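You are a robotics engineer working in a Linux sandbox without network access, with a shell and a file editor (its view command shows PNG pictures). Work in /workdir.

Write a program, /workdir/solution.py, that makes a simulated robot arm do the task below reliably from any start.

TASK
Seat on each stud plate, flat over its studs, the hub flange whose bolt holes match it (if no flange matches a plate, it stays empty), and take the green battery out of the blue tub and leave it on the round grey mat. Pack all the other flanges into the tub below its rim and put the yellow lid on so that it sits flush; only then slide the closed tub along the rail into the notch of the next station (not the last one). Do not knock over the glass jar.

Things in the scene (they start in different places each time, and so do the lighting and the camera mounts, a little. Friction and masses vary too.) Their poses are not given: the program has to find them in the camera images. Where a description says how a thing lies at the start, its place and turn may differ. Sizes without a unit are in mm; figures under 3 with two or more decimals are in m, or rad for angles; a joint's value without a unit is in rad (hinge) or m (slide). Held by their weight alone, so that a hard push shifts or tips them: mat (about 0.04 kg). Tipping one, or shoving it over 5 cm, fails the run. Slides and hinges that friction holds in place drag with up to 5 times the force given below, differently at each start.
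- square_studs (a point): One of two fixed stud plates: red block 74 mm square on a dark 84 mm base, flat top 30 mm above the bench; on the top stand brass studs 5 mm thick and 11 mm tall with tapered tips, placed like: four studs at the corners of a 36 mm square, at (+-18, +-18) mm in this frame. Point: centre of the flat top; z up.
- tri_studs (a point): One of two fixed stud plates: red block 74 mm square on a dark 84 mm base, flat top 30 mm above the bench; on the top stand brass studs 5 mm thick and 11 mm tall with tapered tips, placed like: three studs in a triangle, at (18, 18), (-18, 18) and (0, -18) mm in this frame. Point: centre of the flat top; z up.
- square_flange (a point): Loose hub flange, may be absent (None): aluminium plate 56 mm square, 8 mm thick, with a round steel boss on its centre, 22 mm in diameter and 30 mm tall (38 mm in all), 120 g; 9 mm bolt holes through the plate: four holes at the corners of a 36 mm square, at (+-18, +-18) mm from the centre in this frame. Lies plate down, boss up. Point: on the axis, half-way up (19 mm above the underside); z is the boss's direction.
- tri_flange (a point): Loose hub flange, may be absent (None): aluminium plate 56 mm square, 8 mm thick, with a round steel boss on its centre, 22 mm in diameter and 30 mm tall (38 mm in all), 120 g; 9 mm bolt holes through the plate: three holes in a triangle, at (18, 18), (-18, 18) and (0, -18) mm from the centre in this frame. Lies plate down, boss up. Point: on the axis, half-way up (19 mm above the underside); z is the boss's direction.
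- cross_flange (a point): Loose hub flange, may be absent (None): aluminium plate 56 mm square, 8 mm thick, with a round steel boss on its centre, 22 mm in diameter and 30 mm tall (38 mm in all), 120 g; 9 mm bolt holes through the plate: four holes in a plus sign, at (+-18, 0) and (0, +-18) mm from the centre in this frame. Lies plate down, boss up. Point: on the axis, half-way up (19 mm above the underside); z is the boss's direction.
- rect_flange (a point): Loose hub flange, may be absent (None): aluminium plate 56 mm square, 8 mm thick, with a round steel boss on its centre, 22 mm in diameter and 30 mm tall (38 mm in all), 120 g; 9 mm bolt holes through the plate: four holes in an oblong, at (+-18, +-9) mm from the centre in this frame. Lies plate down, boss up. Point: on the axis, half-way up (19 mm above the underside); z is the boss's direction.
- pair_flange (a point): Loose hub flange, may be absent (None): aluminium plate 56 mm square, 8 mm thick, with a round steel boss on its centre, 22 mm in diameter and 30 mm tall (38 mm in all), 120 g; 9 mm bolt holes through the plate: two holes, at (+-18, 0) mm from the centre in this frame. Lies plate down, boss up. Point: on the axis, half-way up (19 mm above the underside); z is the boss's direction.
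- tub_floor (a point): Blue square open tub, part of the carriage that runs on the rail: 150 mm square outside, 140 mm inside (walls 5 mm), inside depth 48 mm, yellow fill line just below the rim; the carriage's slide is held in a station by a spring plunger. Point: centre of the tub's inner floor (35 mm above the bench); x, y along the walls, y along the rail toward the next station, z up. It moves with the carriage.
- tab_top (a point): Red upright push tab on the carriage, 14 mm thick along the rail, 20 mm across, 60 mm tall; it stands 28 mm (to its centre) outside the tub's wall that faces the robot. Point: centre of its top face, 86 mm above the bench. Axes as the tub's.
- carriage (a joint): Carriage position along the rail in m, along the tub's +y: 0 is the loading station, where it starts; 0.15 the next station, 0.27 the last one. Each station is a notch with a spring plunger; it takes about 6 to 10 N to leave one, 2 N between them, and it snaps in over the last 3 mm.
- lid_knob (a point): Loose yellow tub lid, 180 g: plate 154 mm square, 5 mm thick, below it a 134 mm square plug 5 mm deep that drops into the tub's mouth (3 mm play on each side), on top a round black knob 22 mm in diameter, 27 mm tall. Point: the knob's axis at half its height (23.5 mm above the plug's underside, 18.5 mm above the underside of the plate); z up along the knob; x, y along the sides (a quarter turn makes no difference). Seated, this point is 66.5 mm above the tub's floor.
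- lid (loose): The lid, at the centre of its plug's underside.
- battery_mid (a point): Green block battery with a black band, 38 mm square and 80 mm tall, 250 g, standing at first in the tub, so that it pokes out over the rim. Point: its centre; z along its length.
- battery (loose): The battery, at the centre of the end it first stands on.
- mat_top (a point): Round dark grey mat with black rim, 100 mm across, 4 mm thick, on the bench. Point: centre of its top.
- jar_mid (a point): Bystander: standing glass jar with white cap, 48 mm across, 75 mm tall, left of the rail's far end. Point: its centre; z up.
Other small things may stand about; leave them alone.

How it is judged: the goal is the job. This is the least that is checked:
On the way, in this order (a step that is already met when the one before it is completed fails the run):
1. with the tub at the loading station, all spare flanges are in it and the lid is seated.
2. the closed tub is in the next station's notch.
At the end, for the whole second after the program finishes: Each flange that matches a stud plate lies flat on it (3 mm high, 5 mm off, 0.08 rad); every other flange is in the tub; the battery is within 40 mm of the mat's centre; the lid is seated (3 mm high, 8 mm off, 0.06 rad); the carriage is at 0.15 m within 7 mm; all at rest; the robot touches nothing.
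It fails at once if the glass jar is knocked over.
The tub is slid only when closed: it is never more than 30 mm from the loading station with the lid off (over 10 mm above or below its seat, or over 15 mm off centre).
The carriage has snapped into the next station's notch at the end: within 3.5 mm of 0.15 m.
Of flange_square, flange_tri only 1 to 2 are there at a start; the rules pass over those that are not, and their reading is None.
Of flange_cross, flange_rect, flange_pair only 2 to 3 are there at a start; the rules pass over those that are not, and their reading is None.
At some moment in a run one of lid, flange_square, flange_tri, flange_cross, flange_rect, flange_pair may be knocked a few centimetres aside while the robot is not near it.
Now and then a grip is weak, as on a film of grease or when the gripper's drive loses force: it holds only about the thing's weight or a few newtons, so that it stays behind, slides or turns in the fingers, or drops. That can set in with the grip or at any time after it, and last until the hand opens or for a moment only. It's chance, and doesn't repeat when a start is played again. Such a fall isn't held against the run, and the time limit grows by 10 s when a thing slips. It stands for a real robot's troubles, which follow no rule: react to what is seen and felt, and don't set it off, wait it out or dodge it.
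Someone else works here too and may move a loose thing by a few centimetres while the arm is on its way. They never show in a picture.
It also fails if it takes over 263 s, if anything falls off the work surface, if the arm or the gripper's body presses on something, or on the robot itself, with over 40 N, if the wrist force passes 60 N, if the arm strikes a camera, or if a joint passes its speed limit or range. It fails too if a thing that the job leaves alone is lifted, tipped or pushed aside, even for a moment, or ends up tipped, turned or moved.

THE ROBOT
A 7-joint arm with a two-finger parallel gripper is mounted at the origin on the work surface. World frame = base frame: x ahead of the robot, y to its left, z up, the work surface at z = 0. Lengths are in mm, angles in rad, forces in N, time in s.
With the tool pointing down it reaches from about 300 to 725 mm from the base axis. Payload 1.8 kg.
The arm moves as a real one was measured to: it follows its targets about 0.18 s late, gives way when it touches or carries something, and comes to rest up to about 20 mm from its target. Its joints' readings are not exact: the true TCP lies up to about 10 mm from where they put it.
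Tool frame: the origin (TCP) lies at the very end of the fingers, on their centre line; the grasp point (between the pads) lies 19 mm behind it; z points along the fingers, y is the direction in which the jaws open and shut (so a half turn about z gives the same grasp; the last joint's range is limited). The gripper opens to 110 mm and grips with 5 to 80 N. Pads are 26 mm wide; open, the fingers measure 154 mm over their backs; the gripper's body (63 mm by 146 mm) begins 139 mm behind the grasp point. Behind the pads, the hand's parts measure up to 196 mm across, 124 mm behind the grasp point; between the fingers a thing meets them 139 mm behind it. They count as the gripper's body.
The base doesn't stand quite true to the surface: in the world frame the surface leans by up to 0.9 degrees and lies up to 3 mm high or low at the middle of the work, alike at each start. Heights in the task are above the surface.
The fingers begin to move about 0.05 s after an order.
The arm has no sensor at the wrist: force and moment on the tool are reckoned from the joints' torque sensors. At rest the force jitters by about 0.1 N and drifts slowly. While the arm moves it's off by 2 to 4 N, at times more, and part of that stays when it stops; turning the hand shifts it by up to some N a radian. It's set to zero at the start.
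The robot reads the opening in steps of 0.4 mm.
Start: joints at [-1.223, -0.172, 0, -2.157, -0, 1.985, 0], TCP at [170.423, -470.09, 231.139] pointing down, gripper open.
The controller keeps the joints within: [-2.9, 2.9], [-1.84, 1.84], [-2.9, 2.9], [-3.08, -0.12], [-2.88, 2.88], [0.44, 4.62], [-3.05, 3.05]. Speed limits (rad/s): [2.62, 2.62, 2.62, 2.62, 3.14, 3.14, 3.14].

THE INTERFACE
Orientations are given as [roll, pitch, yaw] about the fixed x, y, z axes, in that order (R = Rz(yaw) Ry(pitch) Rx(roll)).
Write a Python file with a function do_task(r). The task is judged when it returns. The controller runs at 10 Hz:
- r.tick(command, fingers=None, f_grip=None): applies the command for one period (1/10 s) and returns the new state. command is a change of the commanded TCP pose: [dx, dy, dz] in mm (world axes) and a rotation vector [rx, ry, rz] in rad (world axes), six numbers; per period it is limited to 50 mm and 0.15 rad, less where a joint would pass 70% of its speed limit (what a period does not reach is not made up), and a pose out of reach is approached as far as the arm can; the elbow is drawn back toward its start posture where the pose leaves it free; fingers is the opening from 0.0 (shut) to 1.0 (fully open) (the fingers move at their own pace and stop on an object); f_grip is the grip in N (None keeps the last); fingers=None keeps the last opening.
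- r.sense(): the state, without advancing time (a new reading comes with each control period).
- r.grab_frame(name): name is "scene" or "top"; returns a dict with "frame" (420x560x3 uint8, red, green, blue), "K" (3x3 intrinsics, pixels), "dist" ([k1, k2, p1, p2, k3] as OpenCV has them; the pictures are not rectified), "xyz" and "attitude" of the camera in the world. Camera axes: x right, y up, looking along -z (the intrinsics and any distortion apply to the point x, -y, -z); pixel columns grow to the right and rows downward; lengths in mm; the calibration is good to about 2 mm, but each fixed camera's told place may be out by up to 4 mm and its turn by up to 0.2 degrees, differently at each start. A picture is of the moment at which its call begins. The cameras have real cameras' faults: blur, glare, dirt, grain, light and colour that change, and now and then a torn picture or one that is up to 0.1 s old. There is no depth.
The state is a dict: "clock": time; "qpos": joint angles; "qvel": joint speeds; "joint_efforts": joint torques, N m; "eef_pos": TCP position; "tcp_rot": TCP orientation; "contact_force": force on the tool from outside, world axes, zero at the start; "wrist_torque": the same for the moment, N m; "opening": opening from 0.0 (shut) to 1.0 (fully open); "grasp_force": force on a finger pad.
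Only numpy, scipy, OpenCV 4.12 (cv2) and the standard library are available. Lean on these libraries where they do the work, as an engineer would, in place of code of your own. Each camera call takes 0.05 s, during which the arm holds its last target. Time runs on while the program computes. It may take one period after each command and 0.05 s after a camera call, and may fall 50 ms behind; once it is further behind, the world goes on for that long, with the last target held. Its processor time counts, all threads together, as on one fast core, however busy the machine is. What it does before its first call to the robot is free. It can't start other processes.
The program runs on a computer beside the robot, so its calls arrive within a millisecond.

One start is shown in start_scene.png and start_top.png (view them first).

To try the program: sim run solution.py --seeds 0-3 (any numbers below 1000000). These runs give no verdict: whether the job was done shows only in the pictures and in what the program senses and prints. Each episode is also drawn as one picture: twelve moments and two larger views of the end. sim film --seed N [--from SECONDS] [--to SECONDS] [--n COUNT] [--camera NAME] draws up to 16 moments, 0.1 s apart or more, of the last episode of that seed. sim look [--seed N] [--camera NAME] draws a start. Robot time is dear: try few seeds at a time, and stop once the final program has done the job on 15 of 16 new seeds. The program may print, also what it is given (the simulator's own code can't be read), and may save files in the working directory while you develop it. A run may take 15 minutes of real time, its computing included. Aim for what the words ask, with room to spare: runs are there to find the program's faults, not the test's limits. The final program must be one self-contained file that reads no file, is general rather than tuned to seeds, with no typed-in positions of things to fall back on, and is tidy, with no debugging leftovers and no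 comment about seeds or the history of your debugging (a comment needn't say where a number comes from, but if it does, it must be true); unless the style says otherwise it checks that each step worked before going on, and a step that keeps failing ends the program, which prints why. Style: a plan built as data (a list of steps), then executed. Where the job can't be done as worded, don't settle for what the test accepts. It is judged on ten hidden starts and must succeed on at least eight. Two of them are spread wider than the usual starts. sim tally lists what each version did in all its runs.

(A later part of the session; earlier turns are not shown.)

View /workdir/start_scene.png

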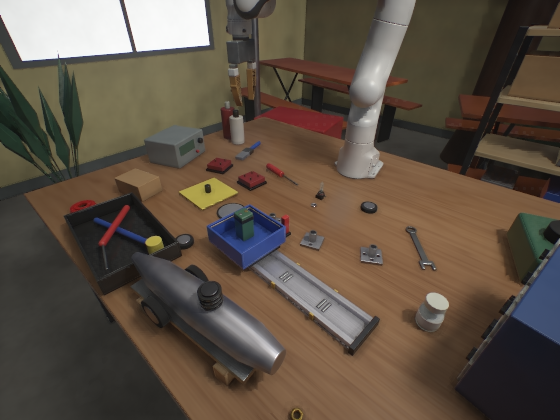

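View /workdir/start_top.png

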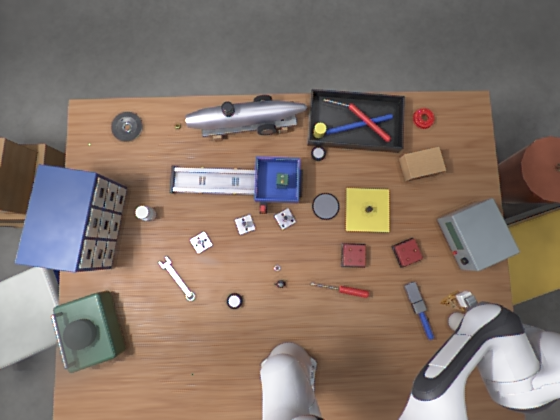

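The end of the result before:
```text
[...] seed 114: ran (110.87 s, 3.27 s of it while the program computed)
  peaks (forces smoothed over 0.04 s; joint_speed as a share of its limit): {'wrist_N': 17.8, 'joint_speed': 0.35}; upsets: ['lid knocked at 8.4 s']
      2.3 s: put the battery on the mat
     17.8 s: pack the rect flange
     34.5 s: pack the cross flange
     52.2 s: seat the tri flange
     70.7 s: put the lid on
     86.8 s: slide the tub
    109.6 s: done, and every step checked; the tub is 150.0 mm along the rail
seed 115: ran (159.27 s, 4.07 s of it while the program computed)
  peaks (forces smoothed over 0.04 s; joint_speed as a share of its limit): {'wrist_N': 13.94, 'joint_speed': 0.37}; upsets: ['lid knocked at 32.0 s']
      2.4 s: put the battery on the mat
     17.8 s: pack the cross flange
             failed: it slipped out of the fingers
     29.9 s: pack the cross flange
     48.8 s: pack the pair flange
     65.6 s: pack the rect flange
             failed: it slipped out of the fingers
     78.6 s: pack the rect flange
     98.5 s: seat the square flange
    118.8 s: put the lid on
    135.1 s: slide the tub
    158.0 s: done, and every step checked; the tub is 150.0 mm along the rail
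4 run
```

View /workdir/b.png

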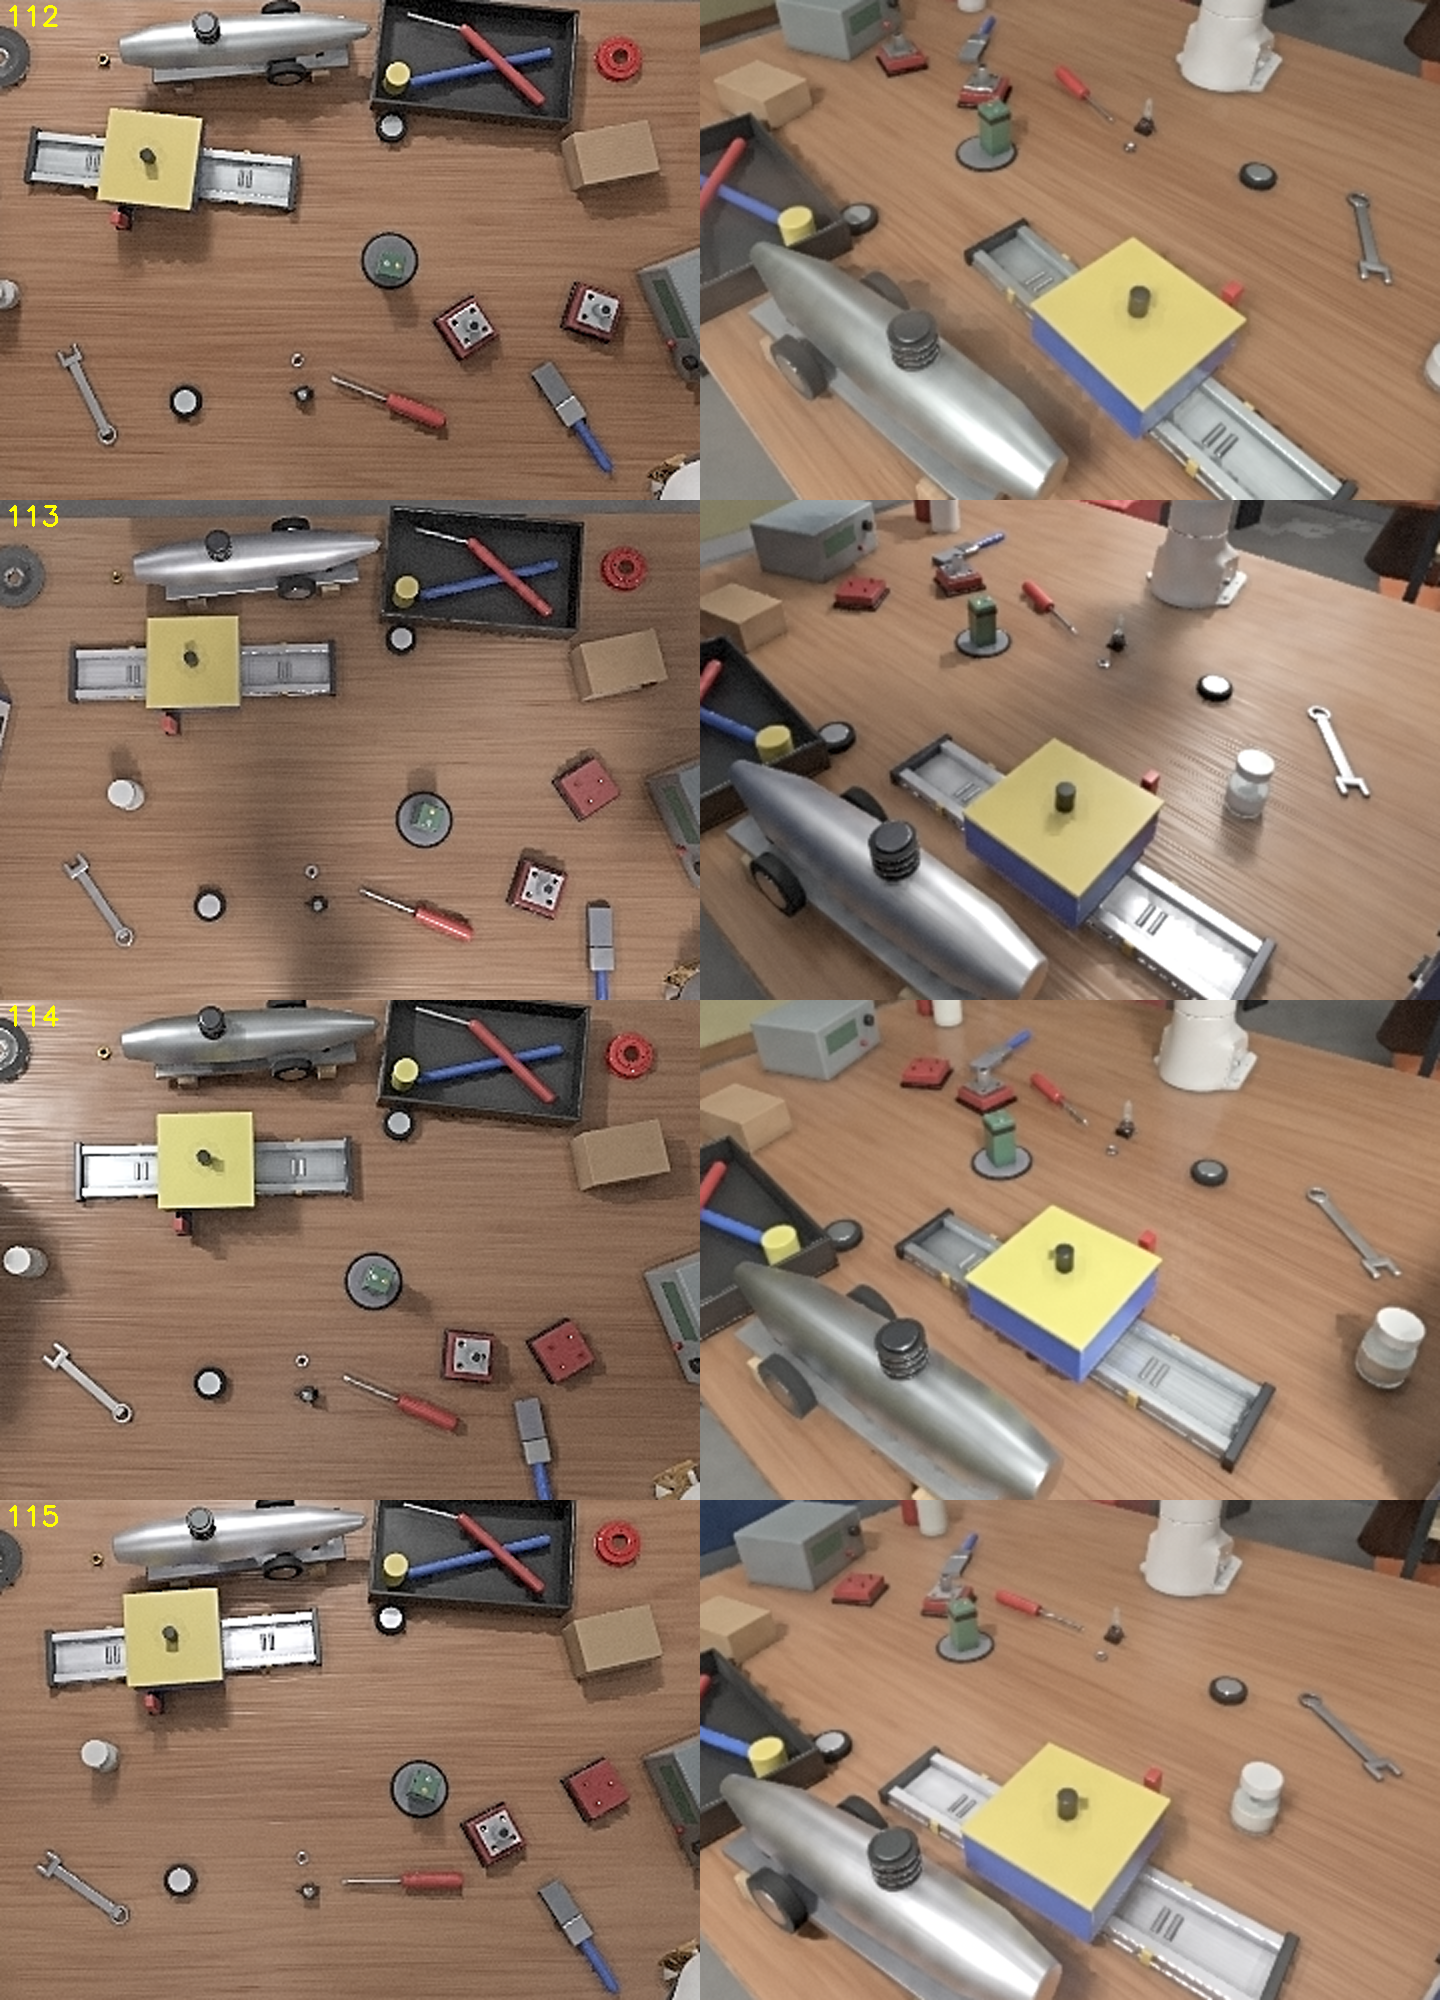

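```bash
cd /workdir && sim run solution.py --seeds 116-119 | tee v5.txt | grep -v -e drawn -e printed:; python3 ends.py 116 117 118 119
```

View /workdir/b.png

```text
seed 116: ran (111.4 s, 3.2 s of it while the program computed)
  peaks (forces smoothed over 0.04 s; joint_speed as a share of its limit): {'wrist_N': 13.49, 'joint_speed': 0.43}; upsets: ['flange_rect knocked at 51.2 s']
      2.1 s: put the battery on the mat
     17.8 s: pack the pair flange
     35.3 s: pack the rect flange
     54.5 s: seat the square flange
     71.2 s: put the lid on
     87.7 s: slide the tub
    110.1 s: done, and every step checked; the tub is 150.1 mm along the rail
seed 117: ran (153.44 s, 6.94 s of it while the program computed)
  peaks (forces smoothed over 0.04 s; joint_speed as a share of its limit): {'wrist_N': 14.1, 'joint_speed': 0.33}; upsets: ['flange_cross was moved 29 mm at 19.9 s', 'lid knocked at 46.5 s']
      2.1 s: put the battery on the mat
     17.1 s: pack the rect flange
     36.5 s: pack the cross flange
     55.4 s: pack the pair flange
             failed: it slipped out of the fingers
     67.5 s: pack the pair flange
     86.0 s: seat the square flange
    105.6 s: put the lid on
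             failed: it slipped out of the fingers
    116.4 s: put the lid on
    132.2 s: slide the tub
    152.1 s: done, and every step checked; the tub is 149.5 mm along the rail
seed 118: ran (169.99 s, 4.29 s of it while the program computed)
  peaks (forces smoothed over 0.04 s; joint_speed as a share of its limit): {'wrist_N': 16.31, 'joint_speed': 0.4}; upsets: ['flange_cross was moved 15 mm at 4.2 s', 'flange_tri knocked at 22.0 s']
      2.0 s: put the battery on the mat
     17.8 s: pack the cross flange
     36.3 s: pack the pair flange
     54.6 s: pack the rect flange
     73.4 s: seat the tri flange
     95.5 s: seat the square flange
             failed: it slipped out of the fingers
    109.2 s: seat the square flange
    130.1 s: put the lid on
    146.2 s: slide the tub
    168.7 s: done, and every step checked; the tub is 149.7 mm along the rail
seed 119: ran (168.97 s, 8.72 s of it while the program computed)
  peaks (forces smoothed over 0.04 s; joint_speed as a share of its limit): {'wrist_N': 13.37, 'joint_speed': 0.48}; upsets: ['flange_cross was moved 27 mm at 21.0 s', 'flange_cross knocked at 43.8 s']
      2.3 s: put the battery on the mat
     18.4 s: pack the cross flange
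             failed: it was moved while the hand was on its way
     28.7 s: pack the cross flange
     47.5 s: pack the cross flange
             failed: it slipped out of the fingers
     59.5 s: pack the cross flange
     76.8 s: pack the pair flange
     95.3 s: seat the tri flange
    116.3 s: put the lid on
             failed: it slipped out of the fingers
    127.4 s: put the lid on
    143.1 s: slide the tub
    167.7 s: done, and every step checked; the tub is 149.4 mm along the rail
4 run
```

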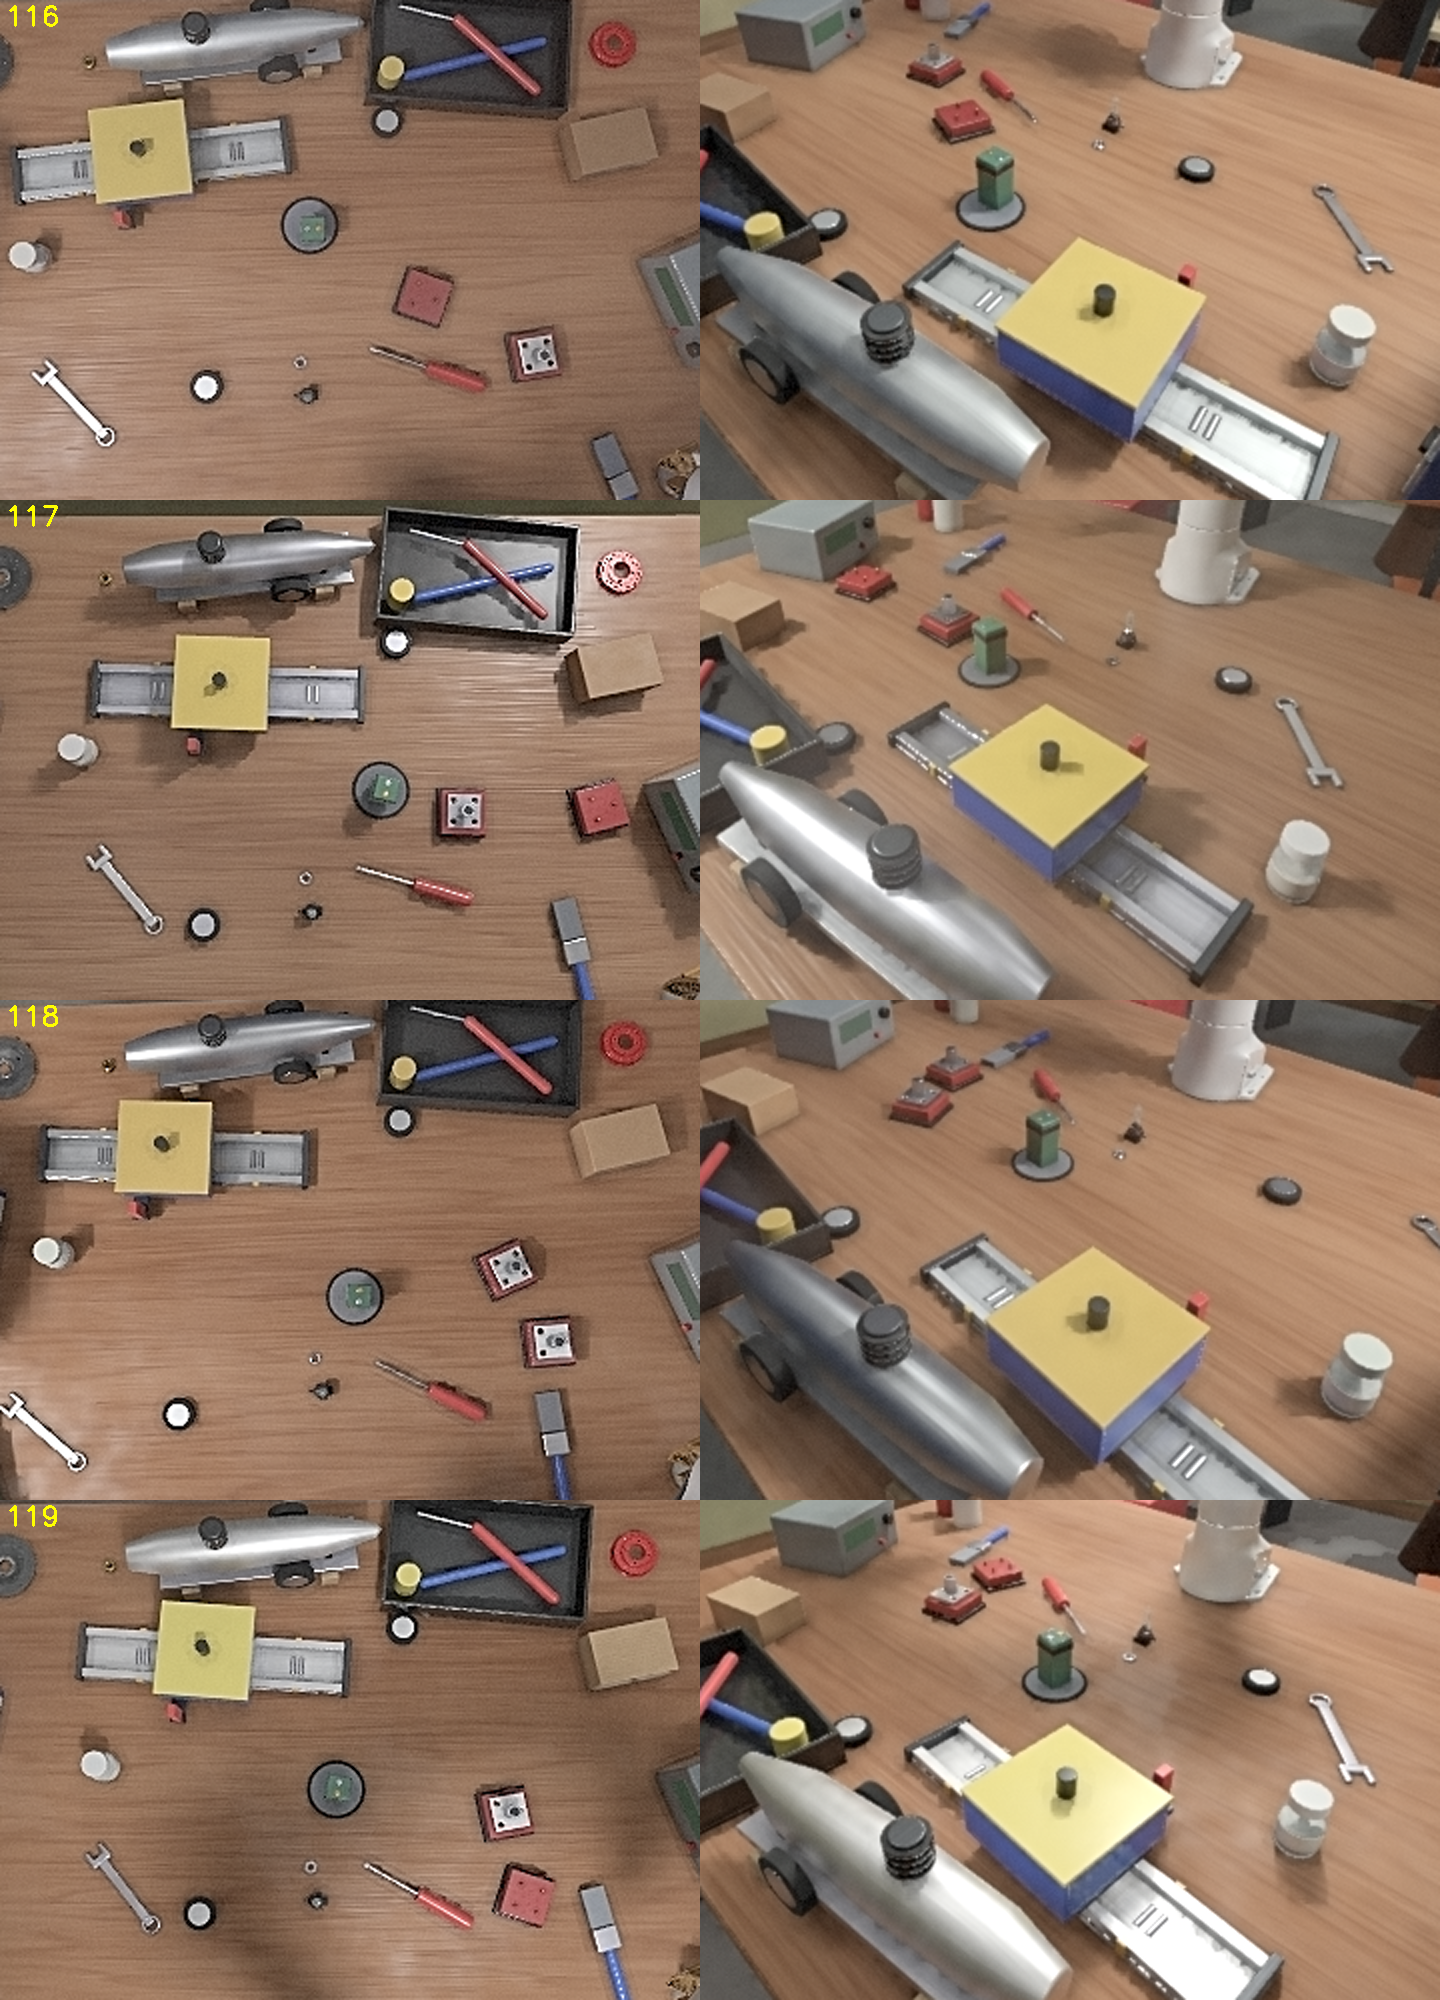

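```bash
cd /workdir && sim run solution.py --seeds 120-123 | tee v6.txt | grep -v -e drawn -e printed:; python3 ends.py 120 121 122 123
```

View /workdir/b.png

```text
seed 120: ran (132.71 s, 3.31 s of it while the program computed)
  peaks (forces smoothed over 0.04 s; joint_speed as a share of its limit): {'wrist_N': 15.67, 'joint_speed': 0.4}
      2.0 s: put the battery on the mat
     17.8 s: pack the cross flange
     37.0 s: pack the rect flange
     55.6 s: pack the pair flange
     73.1 s: seat the square flange
     93.1 s: put the lid on
    109.7 s: slide the tub
    131.4 s: done, and every step checked; the tub is 149.6 mm along the rail
seed 121: ran (156.69 s, 7.29 s of it while the program computed)
  peaks (forces smoothed over 0.04 s; joint_speed as a share of its limit): {'wrist_N': 13.33, 'joint_speed': 0.38}; upsets: ['flange_cross was moved 15 mm at 19.3 s', 'flange_tri knocked at 54.8 s']
      2.2 s: put the battery on the mat
     17.3 s: pack the cross flange
             failed: it was moved while the hand was on its way
     25.5 s: pack the cross flange
     42.3 s: pack the pair flange
     61.0 s: pack the rect flange
     78.5 s: seat the tri flange
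     99.5 s: seat the square flange
    120.0 s: put the lid on
    135.1 s: slide the tub
    155.4 s: done, and every step checked; the tub is 150.0 mm along the rail
seed 122: ran (149.87 s, 7.72 s of it while the program computed)
  peaks (forces smoothed over 0.04 s; joint_speed as a share of its limit): {'wrist_N': 16.9, 'joint_speed': 0.44}; upsets: ['flange_cross was moved 25 mm at 20.3 s', 'flange_pair knocked at 35.3 s']
      2.4 s: put the battery on the mat
     17.9 s: pack the pair flange
     36.7 s: pack the cross flange
     56.0 s: pack the rect flange
     73.2 s: seat the tri flange
     93.2 s: seat the square flange
    112.5 s: put the lid on
    128.4 s: slide the tub
    148.6 s: done, and every step checked; the tub is 149.8 mm along the rail
seed 123: ran (111.83 s, 4.83 s of it while the program computed)
  peaks (forces smoothed over 0.04 s; joint_speed as a share of its limit): {'wrist_N': 14.69, 'joint_speed': 0.37}; upsets: ['flange_rect was moved 18 mm at 4.3 s', 'flange_pair knocked at 51.9 s']
      2.5 s: put the battery on the mat
     18.1 s: pack the pair flange
     36.3 s: pack the rect flange
     53.6 s: seat the tri flange
     71.9 s: put the lid on
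     87.3 s: slide the tub
    110.5 s: done, and every step checked; the tub is 149.0 mm along the rail
4 run
```

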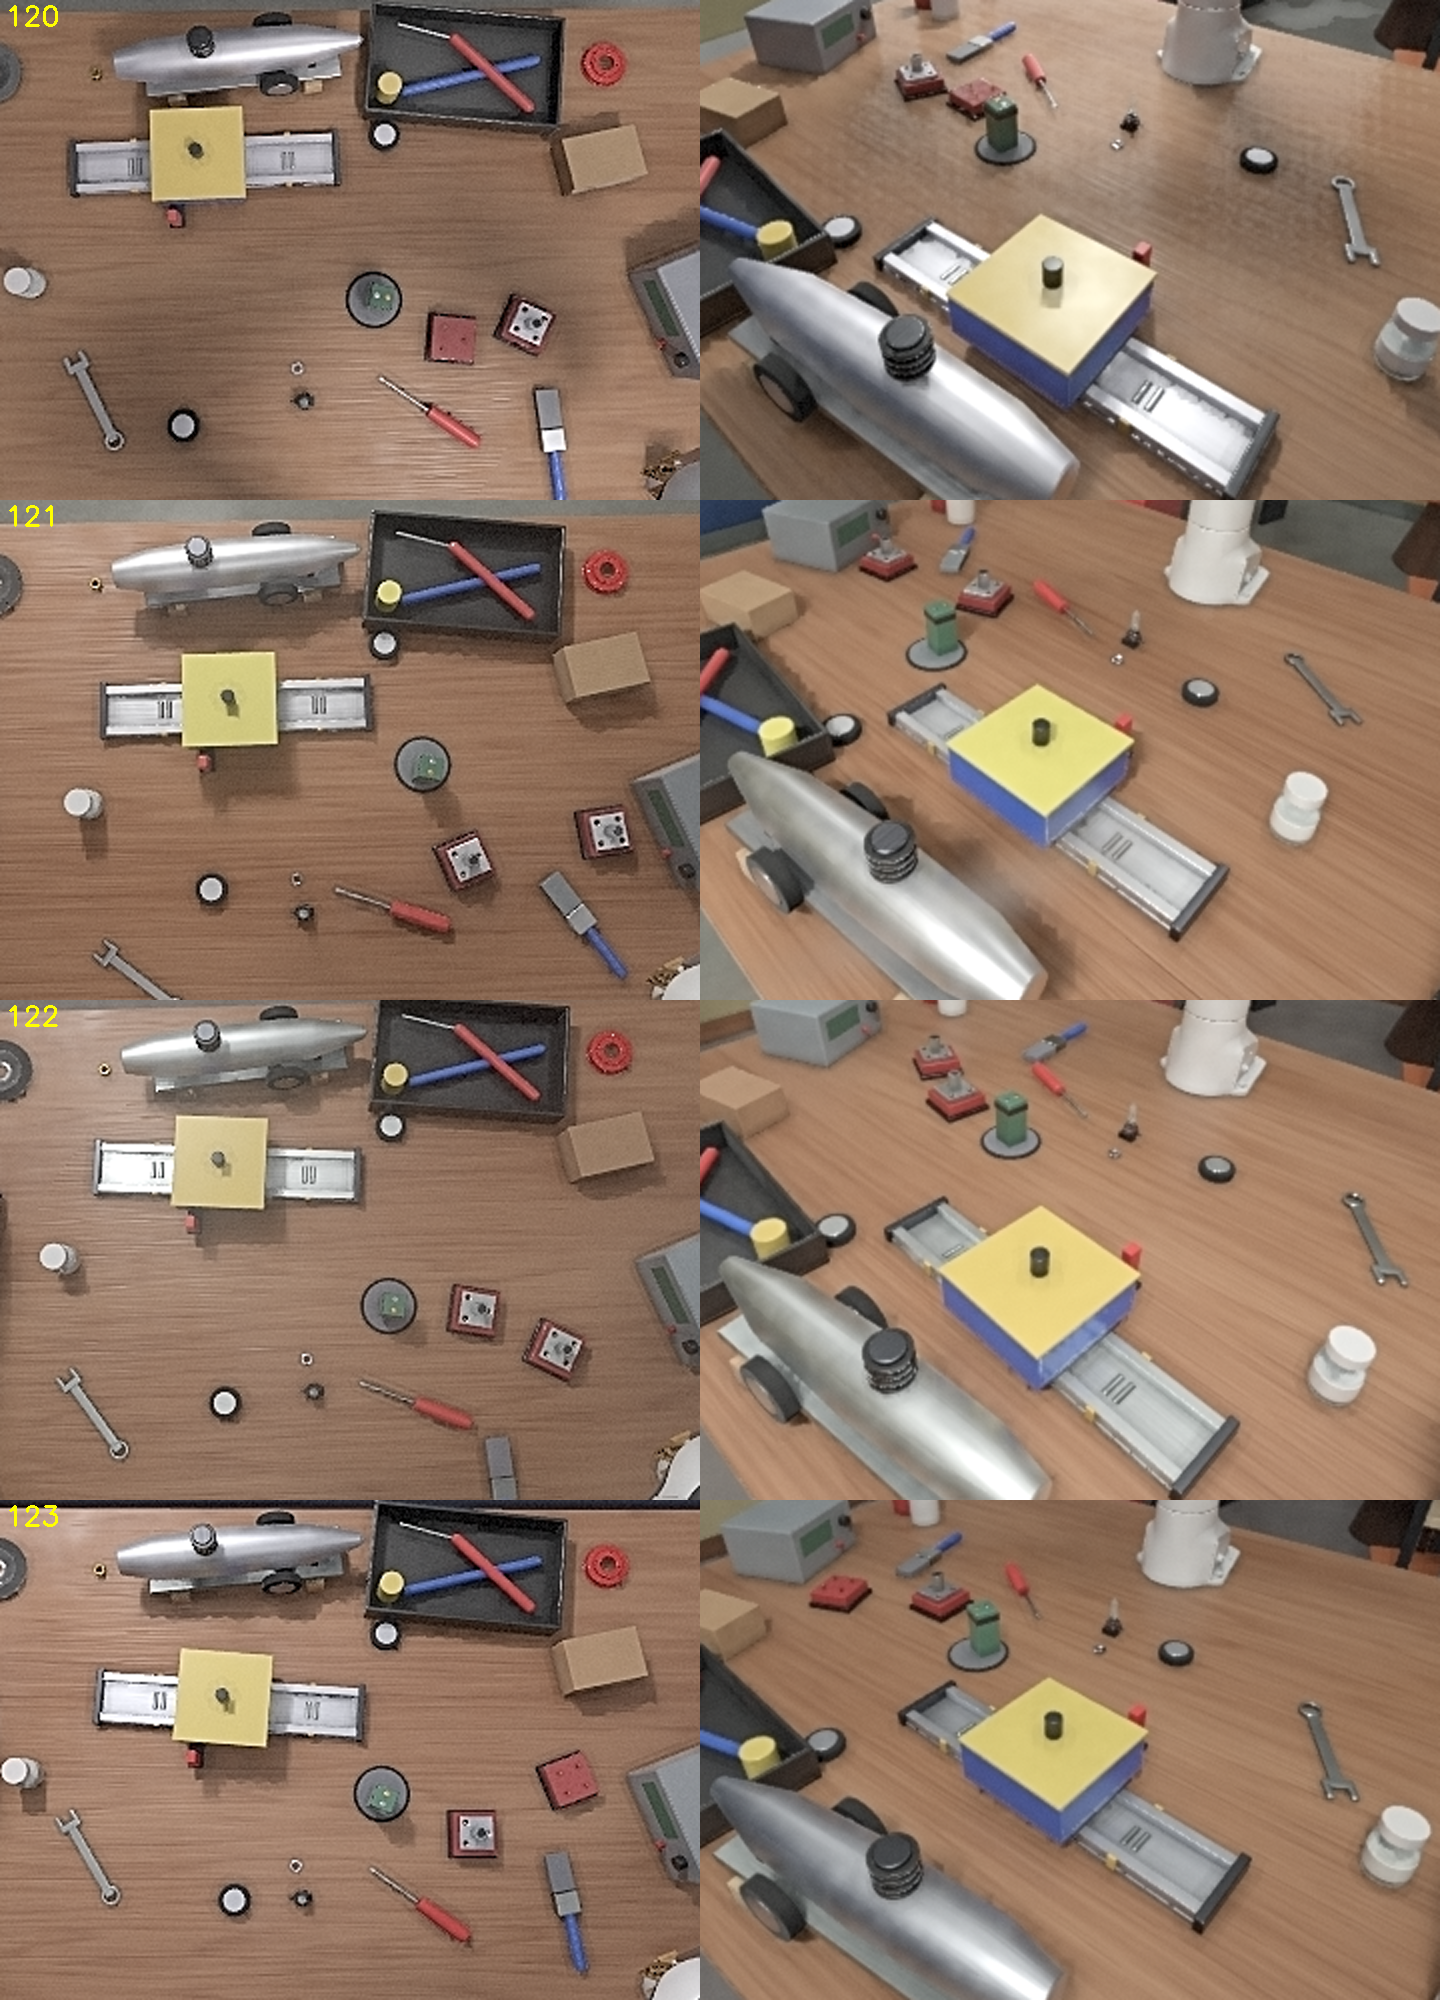

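```bash
cd /workdir && sim run solution.py --seeds 124-127 | tee v7.txt | grep -v -e drawn -e printed:; python3 ends.py 124 125 126 127; sim tally | tail -12; md5sum solution.py; for k in knocked 'was moved [0-9]' slipped; do cat v[4-7].txt | grep -o "$k" | wc -l; done; grep -nE 'DEBUG|LOG\(|SHOT|OVER\(|seed|open\(' solution.py; wc -l solution.py
```

View /workdir/b.png

```text
seed 124: ran (169.01 s, 10.01 s of it while the program computed)
  peaks (forces smoothed over 0.04 s; joint_speed as a share of its limit): {'wrist_N': 14.75, 'joint_speed': 0.39}; upsets: ['flange_pair knocked at 32.0 s']
      2.8 s: put the battery on the mat
     17.8 s: pack the pair flange
     35.3 s: pack the rect flange
     54.6 s: pack the cross flange
     73.7 s: seat the tri flange
     95.2 s: seat the tri flange
    108.7 s: seat the square flange
    127.7 s: put the lid on
    143.2 s: slide the tub
    167.7 s: done, and every step checked; the tub is 149.5 mm along the rail
seed 125: ran (159.73 s, 4.03 s of it while the program computed)
  peaks (forces smoothed over 0.04 s; joint_speed as a share of its limit): {'wrist_N': 17.4, 'joint_speed': 0.39}; upsets: ['flange_cross was moved 32 mm at 19.9 s']
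      2.1 s: put the battery on the mat
     17.4 s: pack the cross flange
             failed: it was moved while the hand was on its way
     27.1 s: pack the cross flange
             failed: it slipped out of the fingers
     39.7 s: pack the cross flange
     57.7 s: pack the pair flange
     76.6 s: seat the tri flange
     99.7 s: seat the square flange
    118.6 s: put the lid on
    134.5 s: slide the tub
    158.4 s: done, and every step checked; the tub is 149.7 mm along the rail
seed 126: ran (156.83 s, 4.43 s of it while the program computed)
  peaks (forces smoothed over 0.04 s; joint_speed as a share of its limit): {'wrist_N': 17.71, 'joint_speed': 0.36}; upsets: ['flange_cross was moved 18 mm at 5.0 s', 'lid knocked at 22.1 s']
      2.1 s: put the battery on the mat
             failed: it slipped out of the fingers
     13.3 s: put the battery on the mat
     29.1 s: pack the pair flange
     47.1 s: pack the cross flange
             failed: it slipped out of the fingers
     58.5 s: pack the cross flange
     75.9 s: pack the rect flange
     93.6 s: seat the tri flange
    114.2 s: put the lid on
    130.9 s: slide the tub
    155.5 s: done, and every step checked; the tub is 150.0 mm along the rail
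seed 127: ran (129.91 s, 4.06 s of it while the program computed)
  peaks (forces smoothed over 0.04 s; joint_speed as a share of its limit): {'wrist_N': 14.86, 'joint_speed': 0.43}; upsets: ['flange_pair knocked at 28.1 s']
      2.5 s: put the battery on the mat
     17.8 s: pack the cross flange
     37.6 s: pack the pair flange
     56.2 s: seat the tri flange
     73.6 s: seat the square flange
     91.2 s: put the lid on
    107.6 s: slide the tub
    128.6 s: done, and every step checked; the tub is 150.3 mm along the rail
4 run
version 9, dev.py: 4 runs, on seeds 9-12; peak wrist force 17 N, highest fall 12 mm, largest shift of a thing to be left alone 0 mm
version 10, dev.py: 3 runs, on seeds 19-21; peak wrist force 6 N, highest fall 70 mm, largest shift of a thing to be left alone 0 mm
version 11, dev.py: 2 runs, on seeds 20-21; peak wrist force 11 N, highest fall 14 mm, largest shift of a thing to be left alone 0 mm
version 12, dev.py: 1 runs, on seeds 20; peak wrist force 6 N, highest fall 12 mm, largest shift of a thing to be left alone 0 mm
version 13, dev.py: 1 runs, on seeds 20; peak wrist force 8 N, highest fall 13 mm, largest shift of a thing to be left alone 0 mm
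version 14, dev.py: 1 runs, on seeds 20; peak wrist force 7 N, highest fall 17 mm, largest shift of a thing to be left alone 0 mm
version 15, solution.py: 4 runs, on seeds 100-103; peak wrist force 19 N, highest fall 1 mm, largest shift of a thing to be left alone 0 mm
version 16, dev.py: 1 runs, on seeds 101; peak wrist force 16 N, highest fall 0 mm, largest shift of a thing to be left alone 0 mm
version 17, dev.py: 1 runs, on seeds 101; peak wrist force 8 N, highest fall 16 mm, largest shift of a thing to be left alone 2 mm
version 18, solution.py: 8 runs, on seeds 104-111; peak wrist force 18 N, highest fall 0 mm, largest shift of a thing to be left alone 0 mm
version 19, dev.py: 1 runs, on seeds 110; peak wrist force 16 N, highest fall 0 mm, largest shift of a thing to be left alone 0 mm
version 20, solution.py as it stands: 16 runs, on seeds 112-127; peak wrist force 18 N, highest fall 1 mm, largest shift of a thing to be left alone 0 mm
fa3e47f02803e6870893b2dd77391422  solution.py
13
8
10
1698 solution.py
```

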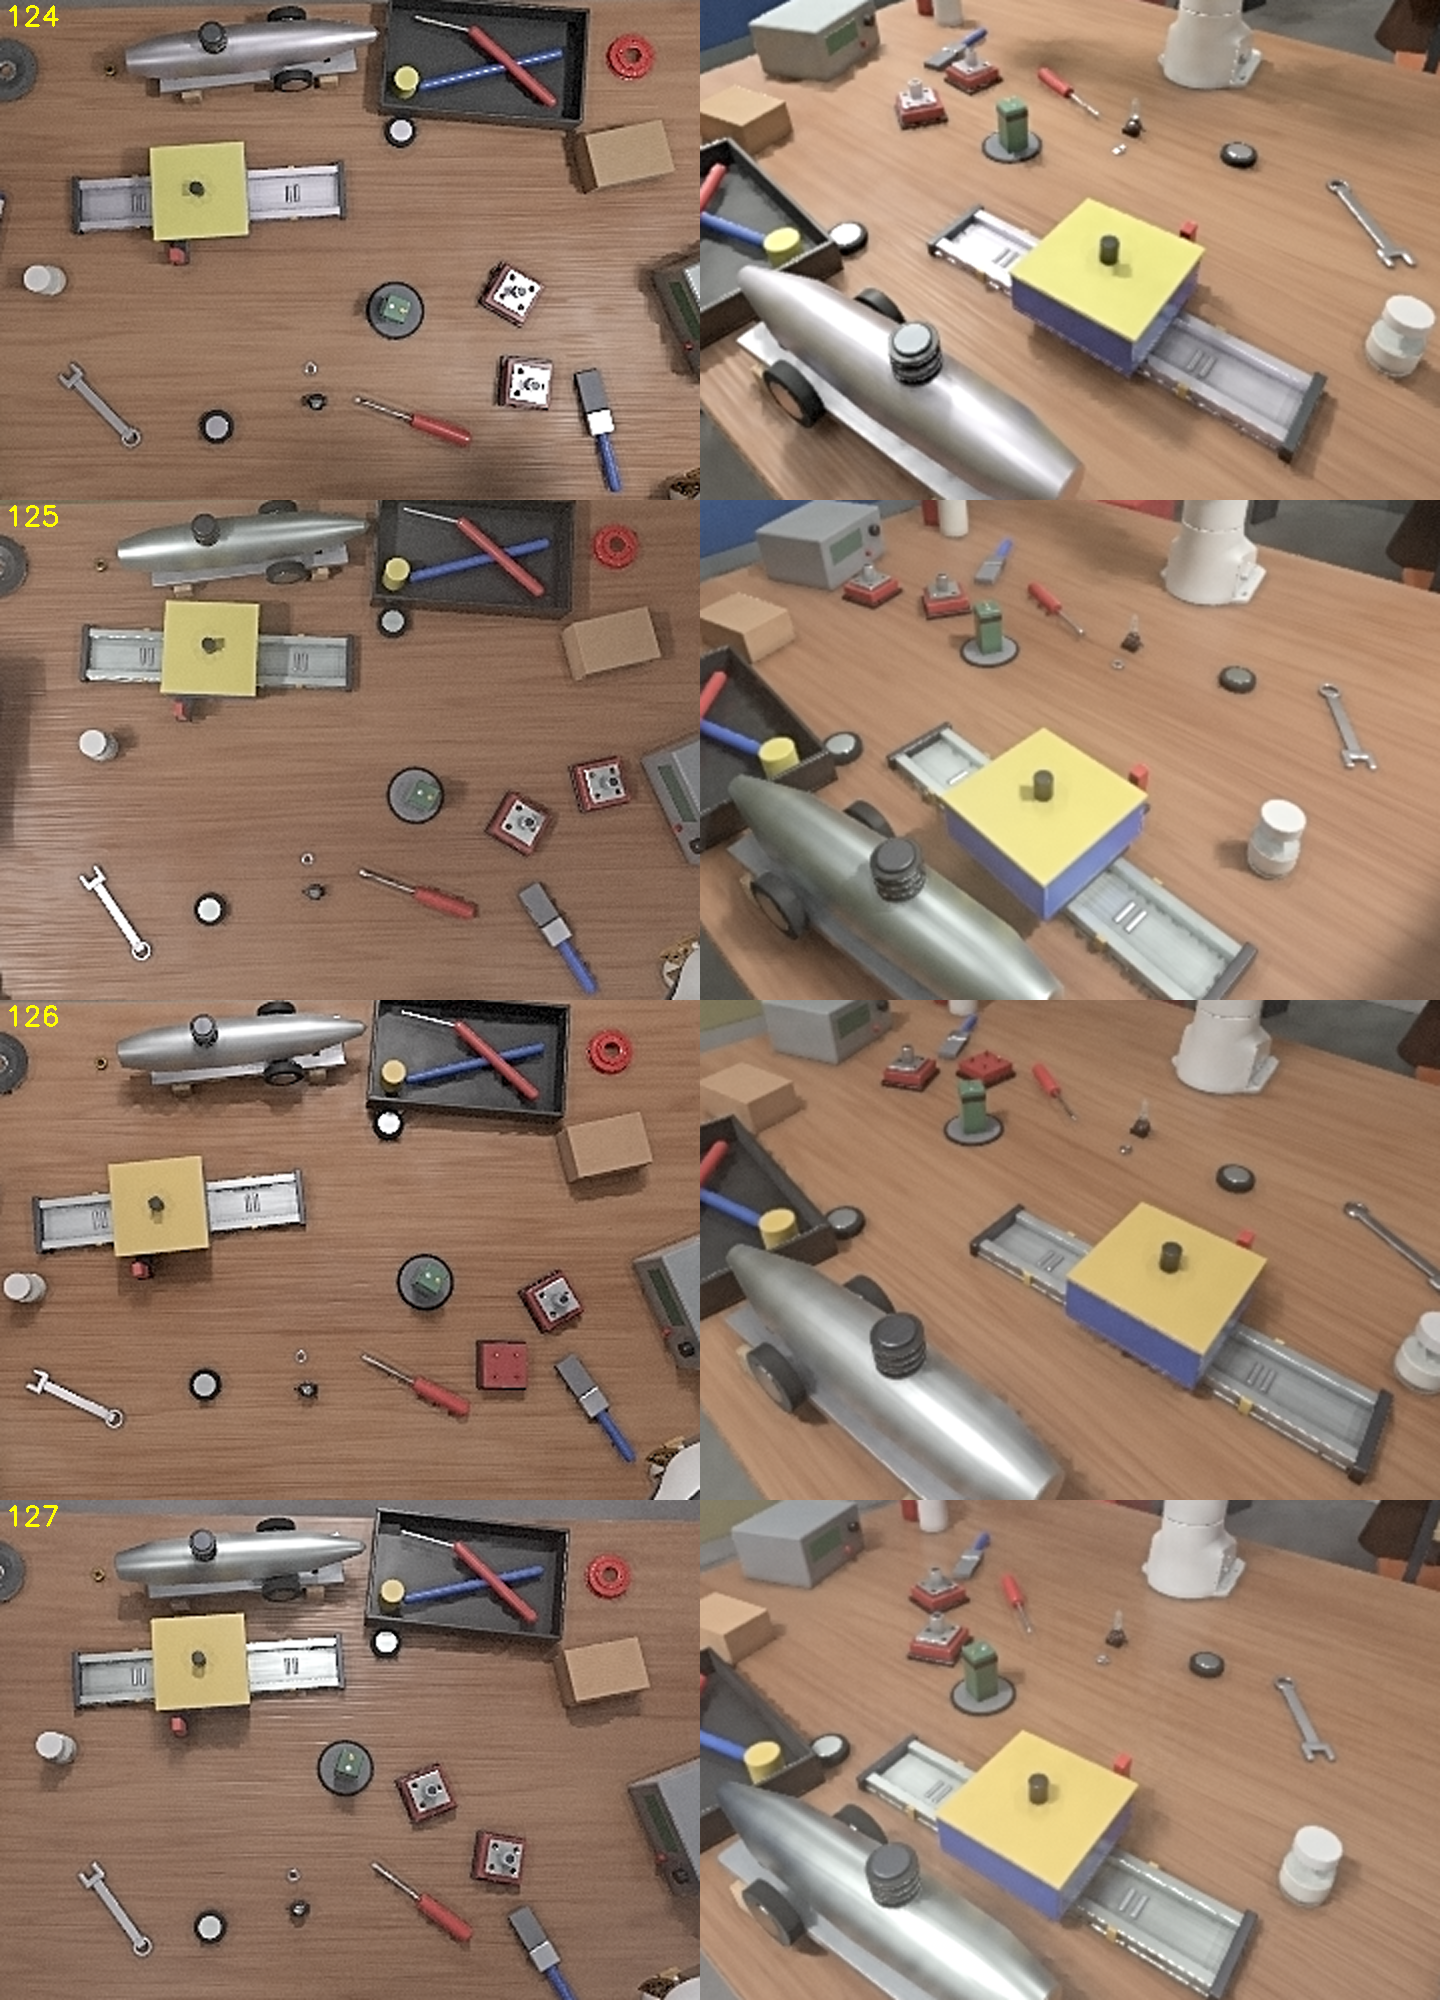

